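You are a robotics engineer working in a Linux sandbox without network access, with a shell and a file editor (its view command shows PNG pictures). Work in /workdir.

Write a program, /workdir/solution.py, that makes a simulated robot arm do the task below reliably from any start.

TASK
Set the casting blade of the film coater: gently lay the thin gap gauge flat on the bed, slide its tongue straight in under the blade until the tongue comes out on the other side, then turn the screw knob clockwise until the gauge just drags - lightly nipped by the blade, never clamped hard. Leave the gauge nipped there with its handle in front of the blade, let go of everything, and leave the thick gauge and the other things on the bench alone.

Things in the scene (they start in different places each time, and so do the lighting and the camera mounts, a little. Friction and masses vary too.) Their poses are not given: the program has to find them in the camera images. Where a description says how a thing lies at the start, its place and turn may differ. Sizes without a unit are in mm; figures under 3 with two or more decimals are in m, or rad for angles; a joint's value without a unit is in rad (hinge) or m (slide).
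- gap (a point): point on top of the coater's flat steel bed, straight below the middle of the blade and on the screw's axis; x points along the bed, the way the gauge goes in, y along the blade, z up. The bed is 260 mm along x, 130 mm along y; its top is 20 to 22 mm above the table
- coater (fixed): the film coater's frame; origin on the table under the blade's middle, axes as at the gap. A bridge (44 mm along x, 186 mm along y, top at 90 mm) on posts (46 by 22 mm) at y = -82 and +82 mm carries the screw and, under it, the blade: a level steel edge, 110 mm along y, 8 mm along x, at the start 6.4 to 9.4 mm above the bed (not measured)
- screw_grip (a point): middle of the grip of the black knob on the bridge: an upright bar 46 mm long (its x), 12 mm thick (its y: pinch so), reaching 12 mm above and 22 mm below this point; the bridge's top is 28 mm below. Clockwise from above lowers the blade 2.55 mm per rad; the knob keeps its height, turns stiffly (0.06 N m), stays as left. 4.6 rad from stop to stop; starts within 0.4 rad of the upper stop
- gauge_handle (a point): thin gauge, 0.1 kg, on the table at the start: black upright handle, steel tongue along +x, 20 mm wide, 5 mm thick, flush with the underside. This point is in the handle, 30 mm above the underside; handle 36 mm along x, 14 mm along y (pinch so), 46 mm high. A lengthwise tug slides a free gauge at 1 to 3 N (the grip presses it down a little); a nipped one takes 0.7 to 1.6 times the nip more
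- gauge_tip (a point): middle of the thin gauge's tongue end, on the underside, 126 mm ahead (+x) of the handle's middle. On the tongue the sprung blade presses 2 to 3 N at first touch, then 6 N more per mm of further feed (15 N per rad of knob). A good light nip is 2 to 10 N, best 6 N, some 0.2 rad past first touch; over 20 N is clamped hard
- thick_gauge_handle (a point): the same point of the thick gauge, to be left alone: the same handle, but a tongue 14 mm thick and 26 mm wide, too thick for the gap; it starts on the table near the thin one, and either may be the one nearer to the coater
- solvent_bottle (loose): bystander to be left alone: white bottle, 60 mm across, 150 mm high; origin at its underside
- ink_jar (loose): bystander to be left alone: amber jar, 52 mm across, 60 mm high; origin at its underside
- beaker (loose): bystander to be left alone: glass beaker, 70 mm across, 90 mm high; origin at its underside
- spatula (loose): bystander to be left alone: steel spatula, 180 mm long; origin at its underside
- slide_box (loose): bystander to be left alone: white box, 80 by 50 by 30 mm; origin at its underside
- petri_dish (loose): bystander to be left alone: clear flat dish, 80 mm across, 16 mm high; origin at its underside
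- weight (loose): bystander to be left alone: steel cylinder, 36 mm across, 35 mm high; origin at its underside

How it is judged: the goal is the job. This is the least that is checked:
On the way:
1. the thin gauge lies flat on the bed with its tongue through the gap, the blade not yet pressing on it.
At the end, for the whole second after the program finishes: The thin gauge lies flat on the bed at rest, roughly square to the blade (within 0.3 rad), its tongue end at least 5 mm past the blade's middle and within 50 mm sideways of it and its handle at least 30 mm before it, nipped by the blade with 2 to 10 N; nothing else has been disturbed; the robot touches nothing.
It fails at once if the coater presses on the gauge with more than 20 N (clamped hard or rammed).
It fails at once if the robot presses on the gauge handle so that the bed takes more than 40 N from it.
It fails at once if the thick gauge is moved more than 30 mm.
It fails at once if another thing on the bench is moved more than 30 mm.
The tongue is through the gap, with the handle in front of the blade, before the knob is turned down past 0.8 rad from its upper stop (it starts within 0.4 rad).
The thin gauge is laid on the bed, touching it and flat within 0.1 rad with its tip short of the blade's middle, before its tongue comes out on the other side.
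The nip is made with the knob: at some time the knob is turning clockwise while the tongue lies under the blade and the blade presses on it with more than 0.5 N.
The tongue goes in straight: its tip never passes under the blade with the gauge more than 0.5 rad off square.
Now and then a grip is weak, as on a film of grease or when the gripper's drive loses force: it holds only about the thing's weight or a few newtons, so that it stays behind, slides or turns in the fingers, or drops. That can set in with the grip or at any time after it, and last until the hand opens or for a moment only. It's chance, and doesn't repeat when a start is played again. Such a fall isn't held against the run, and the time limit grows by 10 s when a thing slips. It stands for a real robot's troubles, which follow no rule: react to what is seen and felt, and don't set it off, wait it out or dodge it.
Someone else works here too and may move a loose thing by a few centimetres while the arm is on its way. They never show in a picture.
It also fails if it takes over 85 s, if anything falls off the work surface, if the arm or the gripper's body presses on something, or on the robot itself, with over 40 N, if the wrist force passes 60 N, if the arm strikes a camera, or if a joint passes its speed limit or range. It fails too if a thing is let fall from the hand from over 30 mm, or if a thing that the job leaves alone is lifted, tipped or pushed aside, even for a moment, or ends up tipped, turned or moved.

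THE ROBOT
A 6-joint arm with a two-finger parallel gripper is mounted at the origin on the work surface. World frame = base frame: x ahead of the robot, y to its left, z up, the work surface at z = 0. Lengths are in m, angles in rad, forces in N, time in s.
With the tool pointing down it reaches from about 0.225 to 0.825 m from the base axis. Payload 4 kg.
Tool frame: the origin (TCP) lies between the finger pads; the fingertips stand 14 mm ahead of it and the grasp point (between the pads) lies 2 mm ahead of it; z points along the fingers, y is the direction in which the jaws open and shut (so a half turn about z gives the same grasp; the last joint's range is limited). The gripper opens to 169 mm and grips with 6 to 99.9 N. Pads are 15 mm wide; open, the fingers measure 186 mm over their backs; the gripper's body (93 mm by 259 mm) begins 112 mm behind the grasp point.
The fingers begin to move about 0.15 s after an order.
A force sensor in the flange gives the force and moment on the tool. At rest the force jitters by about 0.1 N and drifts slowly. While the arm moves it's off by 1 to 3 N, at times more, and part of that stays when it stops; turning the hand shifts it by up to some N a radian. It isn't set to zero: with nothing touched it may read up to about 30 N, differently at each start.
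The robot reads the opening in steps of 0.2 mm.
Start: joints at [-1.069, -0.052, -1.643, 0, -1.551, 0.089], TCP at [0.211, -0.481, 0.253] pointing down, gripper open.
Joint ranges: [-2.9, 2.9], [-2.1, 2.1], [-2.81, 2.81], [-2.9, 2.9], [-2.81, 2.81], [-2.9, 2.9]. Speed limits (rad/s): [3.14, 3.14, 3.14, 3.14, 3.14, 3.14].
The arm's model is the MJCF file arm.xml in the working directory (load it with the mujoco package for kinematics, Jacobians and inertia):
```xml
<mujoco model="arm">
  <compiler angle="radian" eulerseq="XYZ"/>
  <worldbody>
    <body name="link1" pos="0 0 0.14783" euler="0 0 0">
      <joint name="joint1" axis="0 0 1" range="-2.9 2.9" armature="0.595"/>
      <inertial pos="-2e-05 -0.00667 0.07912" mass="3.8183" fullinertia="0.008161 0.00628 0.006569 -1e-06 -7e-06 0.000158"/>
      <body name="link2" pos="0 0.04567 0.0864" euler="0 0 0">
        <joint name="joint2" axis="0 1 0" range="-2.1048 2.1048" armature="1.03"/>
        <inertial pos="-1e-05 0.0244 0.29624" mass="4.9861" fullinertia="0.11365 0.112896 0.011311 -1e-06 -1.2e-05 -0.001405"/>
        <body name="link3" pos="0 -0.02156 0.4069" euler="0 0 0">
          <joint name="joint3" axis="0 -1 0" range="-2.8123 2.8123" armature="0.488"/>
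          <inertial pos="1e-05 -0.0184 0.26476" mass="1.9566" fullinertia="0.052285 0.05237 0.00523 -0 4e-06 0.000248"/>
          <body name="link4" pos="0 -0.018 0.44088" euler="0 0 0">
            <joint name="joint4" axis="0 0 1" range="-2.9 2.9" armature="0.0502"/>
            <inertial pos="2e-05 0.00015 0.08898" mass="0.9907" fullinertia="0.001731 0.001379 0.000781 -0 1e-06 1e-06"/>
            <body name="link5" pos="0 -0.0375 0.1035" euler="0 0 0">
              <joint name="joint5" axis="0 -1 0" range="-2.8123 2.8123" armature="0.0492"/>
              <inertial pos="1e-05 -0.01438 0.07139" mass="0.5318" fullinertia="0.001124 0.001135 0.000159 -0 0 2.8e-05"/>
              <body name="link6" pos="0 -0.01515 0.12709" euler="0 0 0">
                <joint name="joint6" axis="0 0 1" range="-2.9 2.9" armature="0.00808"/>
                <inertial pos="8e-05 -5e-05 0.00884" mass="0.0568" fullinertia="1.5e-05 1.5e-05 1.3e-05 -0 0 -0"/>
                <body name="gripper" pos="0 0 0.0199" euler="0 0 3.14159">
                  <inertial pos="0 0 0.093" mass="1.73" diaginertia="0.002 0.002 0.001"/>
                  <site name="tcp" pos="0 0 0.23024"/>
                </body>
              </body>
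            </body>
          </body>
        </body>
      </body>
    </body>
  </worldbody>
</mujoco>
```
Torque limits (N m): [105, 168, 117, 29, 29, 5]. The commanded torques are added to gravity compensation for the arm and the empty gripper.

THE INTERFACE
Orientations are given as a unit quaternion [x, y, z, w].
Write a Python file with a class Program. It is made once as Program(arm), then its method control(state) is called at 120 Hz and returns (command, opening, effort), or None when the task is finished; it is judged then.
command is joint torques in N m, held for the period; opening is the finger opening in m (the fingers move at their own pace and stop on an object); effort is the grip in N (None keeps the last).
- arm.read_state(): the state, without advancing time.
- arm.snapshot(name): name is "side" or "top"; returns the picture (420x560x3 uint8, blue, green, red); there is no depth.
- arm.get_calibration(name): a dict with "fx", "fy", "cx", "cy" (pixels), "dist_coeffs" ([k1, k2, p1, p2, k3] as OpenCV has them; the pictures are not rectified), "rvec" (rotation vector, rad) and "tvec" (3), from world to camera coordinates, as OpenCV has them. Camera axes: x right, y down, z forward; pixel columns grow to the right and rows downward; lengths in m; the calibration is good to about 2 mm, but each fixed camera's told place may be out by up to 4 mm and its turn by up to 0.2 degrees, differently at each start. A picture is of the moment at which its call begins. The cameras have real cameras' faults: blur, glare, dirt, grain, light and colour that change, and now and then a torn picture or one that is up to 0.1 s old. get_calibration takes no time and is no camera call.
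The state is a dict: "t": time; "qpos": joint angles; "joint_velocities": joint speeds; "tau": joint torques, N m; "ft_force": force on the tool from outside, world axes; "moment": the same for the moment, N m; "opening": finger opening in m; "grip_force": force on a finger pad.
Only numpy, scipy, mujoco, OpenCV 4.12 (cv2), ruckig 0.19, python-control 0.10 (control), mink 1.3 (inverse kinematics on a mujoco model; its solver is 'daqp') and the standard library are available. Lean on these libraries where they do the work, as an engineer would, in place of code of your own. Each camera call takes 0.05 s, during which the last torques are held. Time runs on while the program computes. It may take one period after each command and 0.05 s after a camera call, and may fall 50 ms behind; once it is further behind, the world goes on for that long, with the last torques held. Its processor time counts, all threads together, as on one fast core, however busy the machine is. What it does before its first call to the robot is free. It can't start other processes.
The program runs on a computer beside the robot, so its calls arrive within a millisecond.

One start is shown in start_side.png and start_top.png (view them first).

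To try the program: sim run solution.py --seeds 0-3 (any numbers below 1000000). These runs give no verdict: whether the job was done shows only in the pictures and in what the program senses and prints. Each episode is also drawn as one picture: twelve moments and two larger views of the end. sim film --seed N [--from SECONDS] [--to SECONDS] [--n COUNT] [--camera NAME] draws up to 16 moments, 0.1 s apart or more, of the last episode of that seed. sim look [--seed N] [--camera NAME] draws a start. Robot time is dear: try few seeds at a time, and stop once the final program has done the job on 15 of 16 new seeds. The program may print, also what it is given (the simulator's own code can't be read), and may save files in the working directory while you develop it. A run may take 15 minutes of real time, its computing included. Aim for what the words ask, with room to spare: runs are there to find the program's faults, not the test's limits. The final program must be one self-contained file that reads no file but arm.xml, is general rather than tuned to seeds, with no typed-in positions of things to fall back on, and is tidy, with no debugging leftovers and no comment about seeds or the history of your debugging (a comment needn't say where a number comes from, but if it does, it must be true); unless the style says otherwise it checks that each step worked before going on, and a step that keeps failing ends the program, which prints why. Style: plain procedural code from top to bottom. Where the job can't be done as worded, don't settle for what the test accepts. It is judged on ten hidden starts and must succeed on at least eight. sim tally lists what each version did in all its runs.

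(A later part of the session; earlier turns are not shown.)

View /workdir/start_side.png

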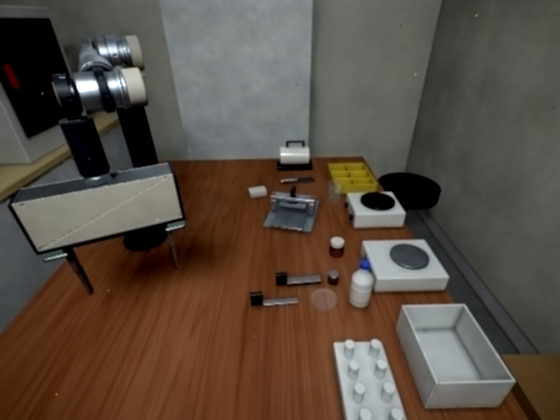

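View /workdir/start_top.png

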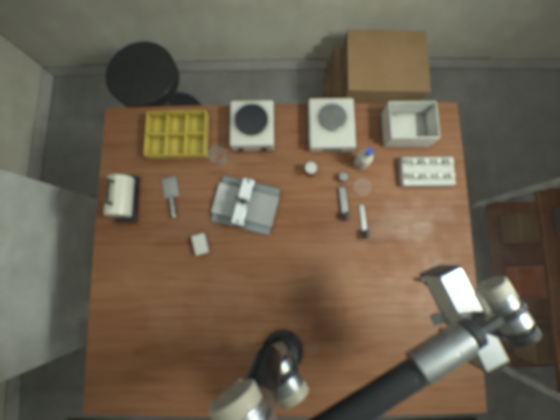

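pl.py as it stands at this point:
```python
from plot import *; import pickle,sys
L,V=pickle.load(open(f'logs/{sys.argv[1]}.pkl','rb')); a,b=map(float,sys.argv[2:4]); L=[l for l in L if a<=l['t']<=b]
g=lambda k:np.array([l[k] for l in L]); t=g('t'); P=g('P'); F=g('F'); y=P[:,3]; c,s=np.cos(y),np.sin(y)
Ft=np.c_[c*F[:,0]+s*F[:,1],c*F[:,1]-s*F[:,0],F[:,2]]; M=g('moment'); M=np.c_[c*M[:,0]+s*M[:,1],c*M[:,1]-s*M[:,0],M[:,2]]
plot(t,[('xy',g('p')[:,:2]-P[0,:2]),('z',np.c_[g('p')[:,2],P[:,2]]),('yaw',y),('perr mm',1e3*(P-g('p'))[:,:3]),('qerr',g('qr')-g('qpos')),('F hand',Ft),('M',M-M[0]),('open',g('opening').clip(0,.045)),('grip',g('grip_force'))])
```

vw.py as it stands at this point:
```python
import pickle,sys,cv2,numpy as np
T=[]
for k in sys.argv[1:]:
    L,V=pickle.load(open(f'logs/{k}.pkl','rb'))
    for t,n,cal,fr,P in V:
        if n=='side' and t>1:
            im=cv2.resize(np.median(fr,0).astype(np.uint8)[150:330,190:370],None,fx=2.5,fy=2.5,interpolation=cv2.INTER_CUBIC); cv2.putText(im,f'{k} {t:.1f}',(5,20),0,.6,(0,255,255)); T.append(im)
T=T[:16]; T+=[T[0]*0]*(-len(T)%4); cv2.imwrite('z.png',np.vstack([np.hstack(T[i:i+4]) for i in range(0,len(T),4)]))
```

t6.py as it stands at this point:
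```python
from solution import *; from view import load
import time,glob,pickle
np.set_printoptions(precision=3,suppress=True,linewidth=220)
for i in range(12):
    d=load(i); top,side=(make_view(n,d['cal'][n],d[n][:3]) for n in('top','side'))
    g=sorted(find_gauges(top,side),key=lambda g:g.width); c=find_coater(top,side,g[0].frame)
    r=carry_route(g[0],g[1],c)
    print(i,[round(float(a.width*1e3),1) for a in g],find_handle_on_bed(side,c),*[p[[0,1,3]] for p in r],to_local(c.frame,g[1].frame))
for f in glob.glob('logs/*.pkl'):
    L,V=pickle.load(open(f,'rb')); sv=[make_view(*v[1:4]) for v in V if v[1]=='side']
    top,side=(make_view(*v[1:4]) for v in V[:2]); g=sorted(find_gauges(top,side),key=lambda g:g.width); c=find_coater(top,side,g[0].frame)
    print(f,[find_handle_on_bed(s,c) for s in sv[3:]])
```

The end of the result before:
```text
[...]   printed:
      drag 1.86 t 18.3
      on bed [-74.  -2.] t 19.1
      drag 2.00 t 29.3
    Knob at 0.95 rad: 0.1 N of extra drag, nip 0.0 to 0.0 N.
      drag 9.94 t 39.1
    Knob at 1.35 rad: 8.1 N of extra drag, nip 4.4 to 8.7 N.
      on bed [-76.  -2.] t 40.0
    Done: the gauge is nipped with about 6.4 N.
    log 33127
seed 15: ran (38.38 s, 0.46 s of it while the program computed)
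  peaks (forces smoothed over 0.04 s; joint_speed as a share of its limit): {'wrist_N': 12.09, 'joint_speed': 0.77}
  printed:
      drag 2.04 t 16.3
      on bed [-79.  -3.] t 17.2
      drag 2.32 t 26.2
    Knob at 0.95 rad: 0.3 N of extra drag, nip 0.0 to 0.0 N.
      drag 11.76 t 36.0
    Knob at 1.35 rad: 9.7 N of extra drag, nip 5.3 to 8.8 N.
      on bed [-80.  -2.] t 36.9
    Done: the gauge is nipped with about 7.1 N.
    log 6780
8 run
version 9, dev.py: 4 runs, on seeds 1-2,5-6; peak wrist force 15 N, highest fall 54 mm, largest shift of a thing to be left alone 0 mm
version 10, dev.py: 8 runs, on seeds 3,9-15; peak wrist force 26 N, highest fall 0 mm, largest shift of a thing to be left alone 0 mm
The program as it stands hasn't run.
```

```bash
cd /workdir; python pl.py 39845 8 26; cp p.png p2.png; python pl.py 7993 5 33; cp p.png p3.png; python - <<'E'
import pickle,numpy as np
np.set_printoptions(precision=3,suppress=True,linewidth=200)
for k in (4317,24600,39845):
    L,V=pickle.load(open(f'logs/{k}.pkl','rb')); last=-9
    L=[l for l in L if l['t']>3]
    for i,l in enumerate(L):
        n=np.linalg.norm(l['F'])
        if n>13 and n>=max(np.linalg.norm(a['F']) for a in L[max(0,i-60):i+60]): print(k,round(l['t'],2),l['F'],l['p'],l['opening'])
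E
python vw.py 7993 39845
```

View /workdir/p2.png

View /workdir/z.png

```text
4317 3.49 [ 2.086 19.305  6.519] [ 0.383 -0.283  0.174 -0.071] 0.044064
4317 4.53 [-0.949 20.546  6.764] [ 0.213 -0.479  0.248 -1.158] 0.044064
4317 6.31 [ 2.995 18.294  9.3  ] [ 0.367 -0.304  0.157 -0.049] 0.044064
4317 13.81 [24.273 15.917 -1.808] [ 0.51  -0.012  0.1    1.392] 0.013668
4317 27.81 [-14.939  13.119   0.573] [0.535 0.139 0.156 0.154] 0.044064
4317 34.16 [-16.472  18.158   2.014] [0.538 0.14  0.156 0.14 ] 0.044064
4317 38.27 [20.11  11.676 -0.722] [0.525 0.067 0.116 1.404] 0.044064
24600 8.76 [21.354 11.499 -2.115] [0.524 0.034 0.1   1.355] 0.013668
24600 22.62 [-8.366 12.119  0.697] [0.55  0.189 0.156 0.134] 0.044064
24600 28.92 [-7.389 16.727  1.213] [0.553 0.192 0.157 0.119] 0.044064
24600 33.18 [15.75   2.999 -3.238] [0.541 0.11  0.092 1.363] 0.044064
39845 8.16 [21.304  8.334 -1.267] [ 0.453 -0.19   0.1    1.326] 0.013668
39845 14.66 [ 2.208 29.587 -0.424] [ 0.21  -0.48   0.248 -1.161] 0.029988
39845 16.27 [12.742 31.759  0.032] [ 0.417 -0.233  0.171 -1.704] 0.044064
39845 33.33 [13.251 30.255  1.068] [ 0.512 -0.041  0.157  1.234] 0.044064
39845 37.21 [-7.213 14.602  0.707] [ 0.509 -0.041  0.156  0.338] 0.044064
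39845 42.99 [-8.933 15.2   -0.195] [ 0.513 -0.04   0.157  0.323] 0.044064
39845 47.58 [15.288  2.19  -3.163] [ 0.473 -0.112  0.087  1.335] 0.044064
39845 50.07 [ -2.176 -11.823   5.984] [ 0.473 -0.105  0.049  1.337] 0.013872
```

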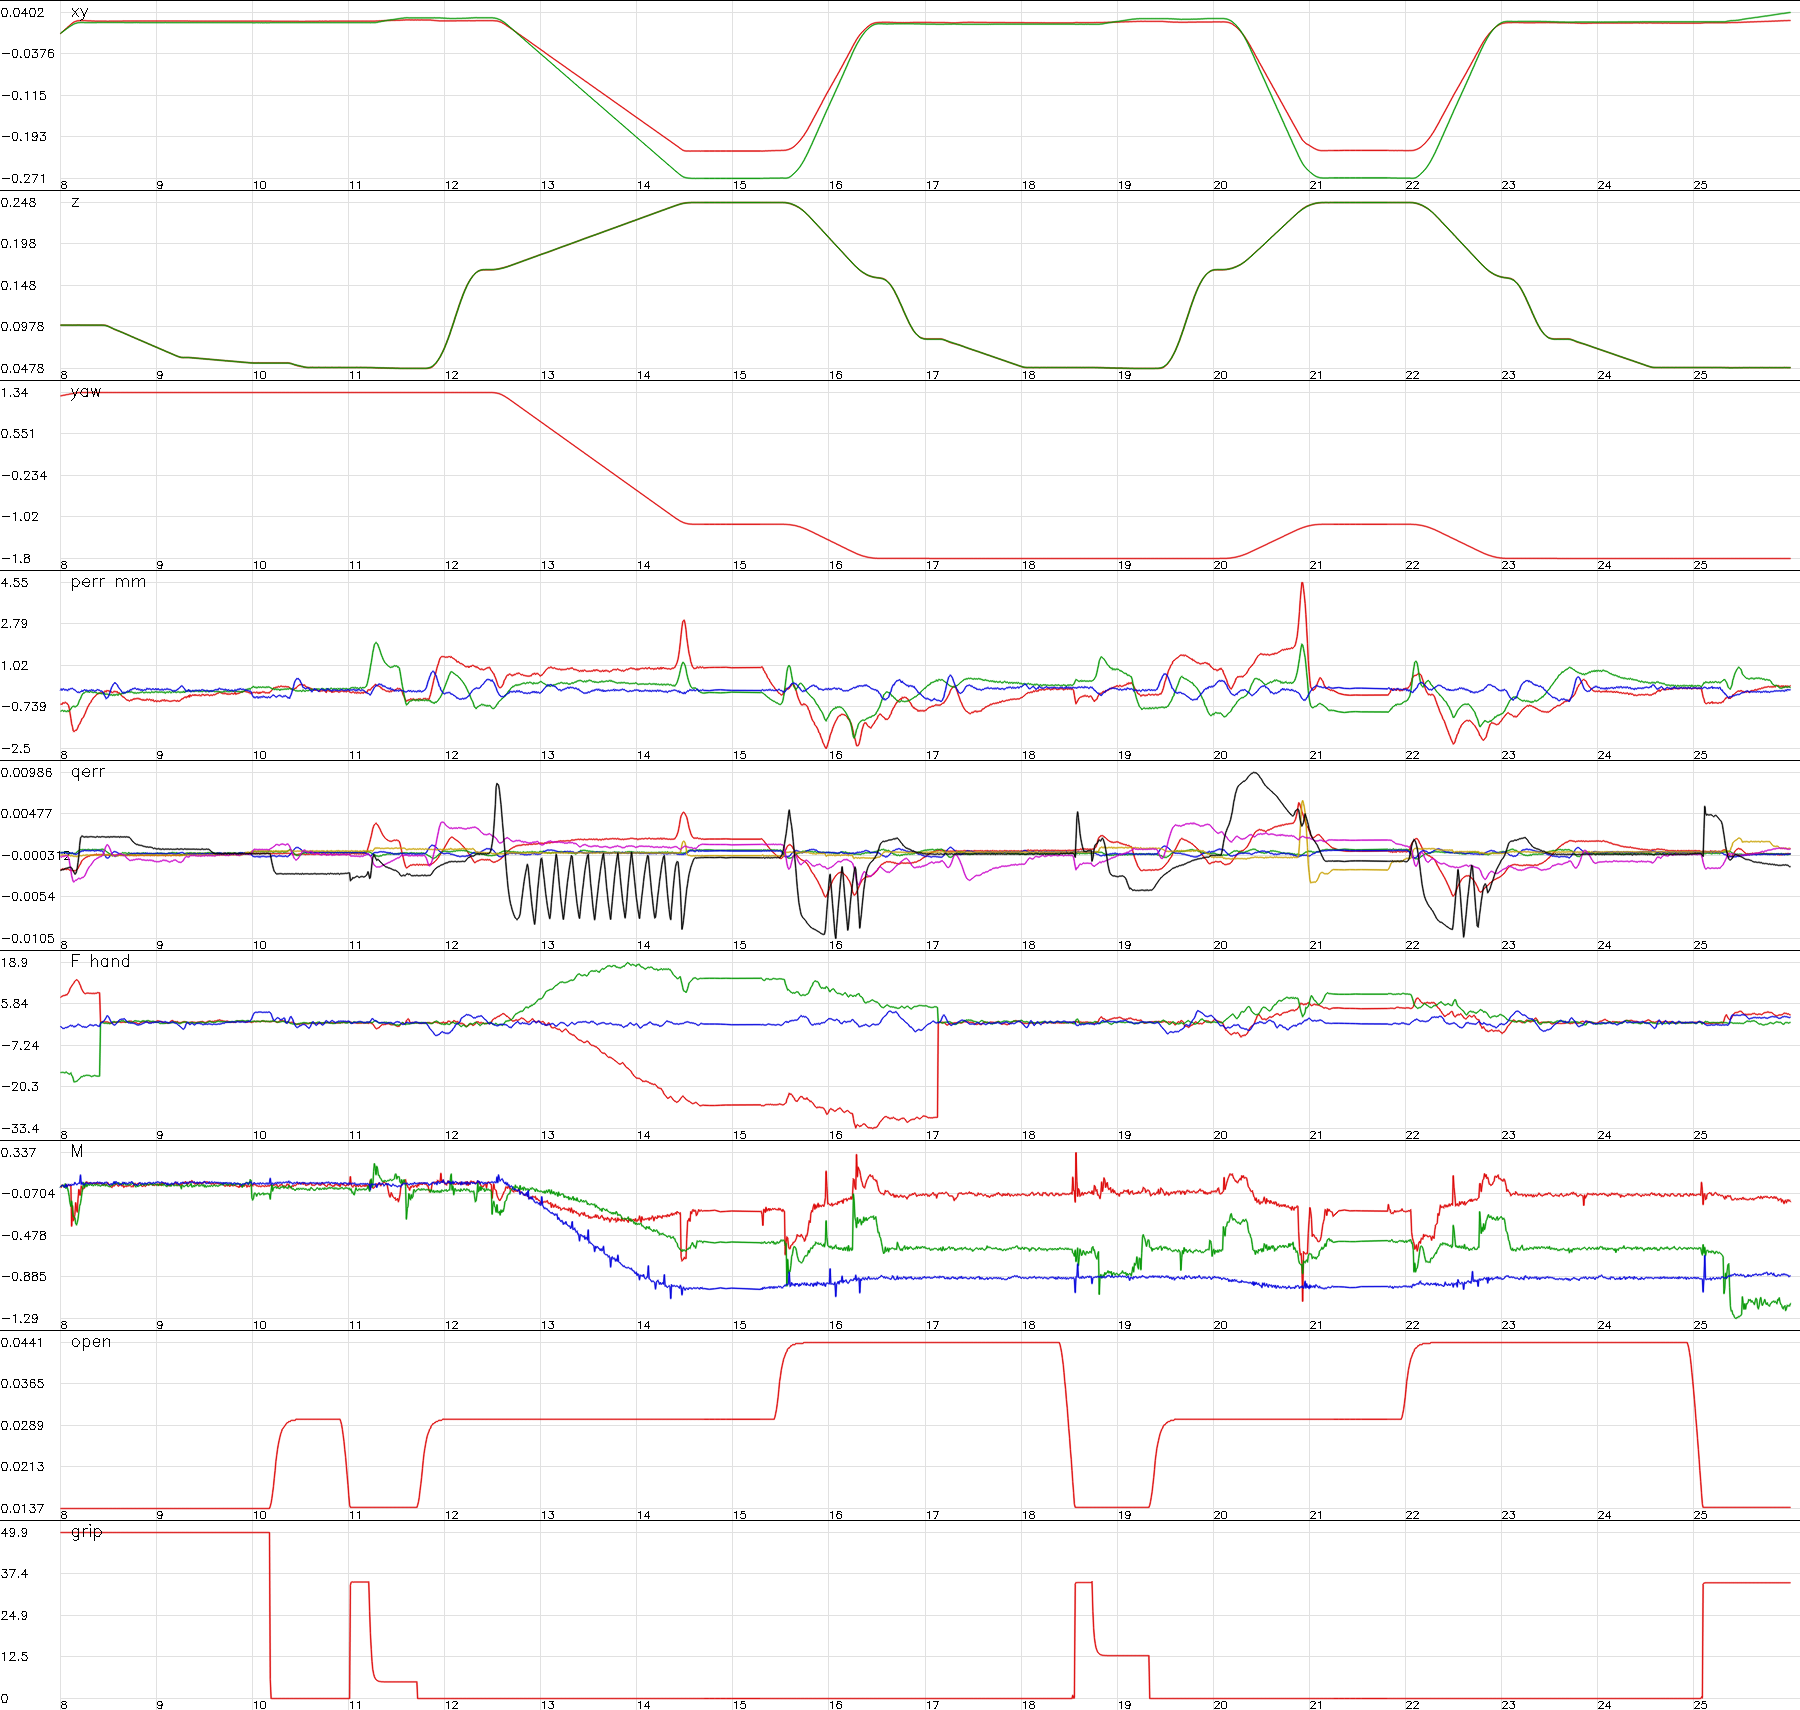

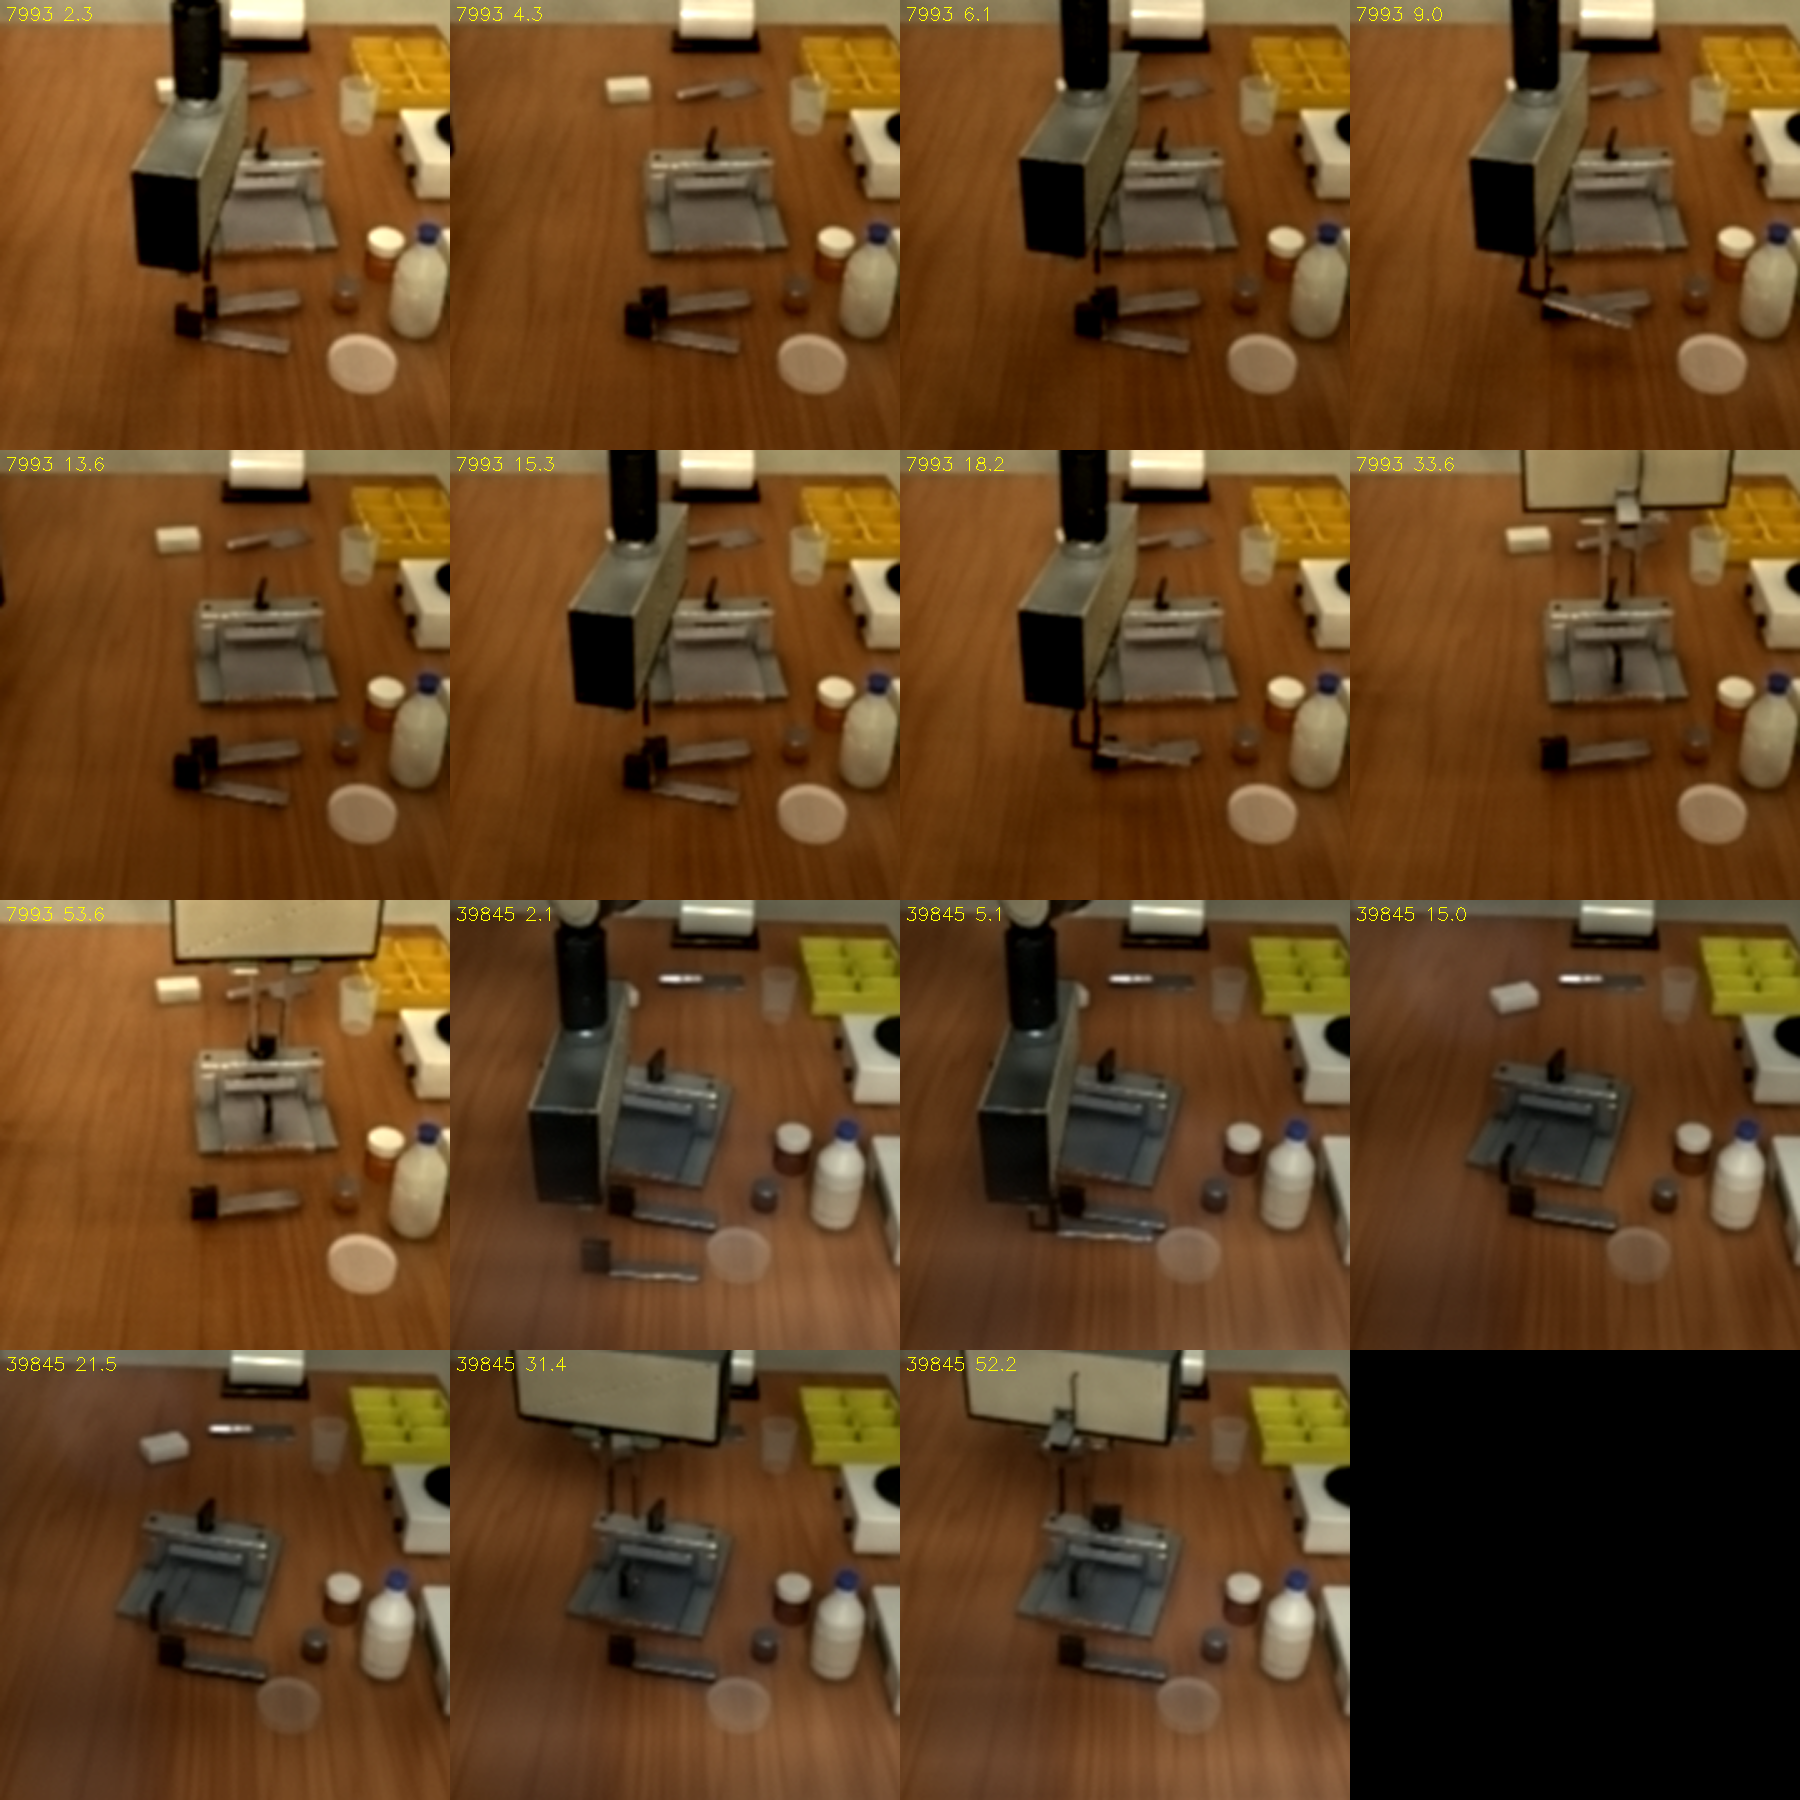

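```bash
cd /workdir; cat > t10.py <<'E'
import pickle,glob,numpy as np
np.set_printoptions(precision=1,suppress=True,linewidth=200)
for f in sorted(glob.glob('logs/*.pkl')):
    L,V=pickle.load(open(f,'rb')); L=[l for l in L if l['grip_force']<.1 and l['opening']>.025 and abs(l['joint_velocities']).max()<.15]
    y=np.array([l['p'][3] for l in L]); F=np.array([l['ft_force'][0]+1j*l['ft_force'][1] for l in L]); e=np.exp(1j*y)
    o=[]
    for A in (np.c_[e*0+1],np.c_[e],np.c_[e*0+1,e]):
        c=np.linalg.lstsq(A,F,rcond=None)[0]; o.append((abs(c),np.sqrt(np.mean(abs(F-A@c)**2)).round(1)))
    print(f,*o)
E
python t10.py | sed 's/array//g;s/np.float..//g'; python pl.py 4317 23 36
```

View /workdir/p.png

```text
logs/12928.pkl (([8.6]), (3.4)) (([3.7]), (8.5)) (([10. ,  3.9]), (0.7))
logs/14475.pkl (([15.2]), (2.7)) (([12.7]), (8.8)) (([15. ,  4.4]), (0.6))
logs/20957.pkl (([12.]), (4.1)) (([12.6]), (1.4)) (([ 3.6, 11.2]), (0.5))
logs/2143.pkl (([5.7]), (4.8)) (([7.]), (2.6)) (([3.9, 7.6]), (0.9))
logs/24600.pkl (([12.2]), (1.6)) (([9.]), (8.3)) (([12.9,  2.3]), (0.6))
logs/2469.pkl (([8.5]), (2.7)) (([4.2]), (7.8)) (([9.6, 3.2]), (0.7))
logs/29391.pkl (([10.4]), (4.0)) (([9.7]), (5.5)) (([8.8, 6.4]), (0.5))
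logs/3212.pkl (([10.4]), (3.6)) (([8.4]), (7.1)) (([9.1, 4.5]), (0.8))
logs/32882.pkl (([2.9]), (2.0)) (([2.6]), (2.4)) (([3.3, 2.7]), (0.8))
logs/33127.pkl (([8.1]), (1.0)) (([4.2]), (7.1)) (([7.8, 0.8]), (0.7))
logs/39845.pkl (([14.2]), (3.2)) (([1.4]), (14.5)) (([15.2,  3.3]), (0.6))
logs/4317.pkl (([15.9]), (2.9)) (([10.6]), (12.3)) (([19. ,  4.4]), (0.7))
logs/47026.pkl (([13.5]), (6.2)) (([13.4]), (6.4)) (([8.8, 8.5]), (0.7))
logs/6780.pkl (([8.1]), (2.1)) (([7.5]), (3.6)) (([6.1, 3.4]), (0.7))
logs/7993.pkl (([2.]), (2.0)) (([0.8]), (2.7)) (([3. , 2.2]), (0.7))
logs/8712.pkl (([8.4]), (4.5)) (([8.2]), (4.9)) (([5.9, 5.5]), (0.8))
```

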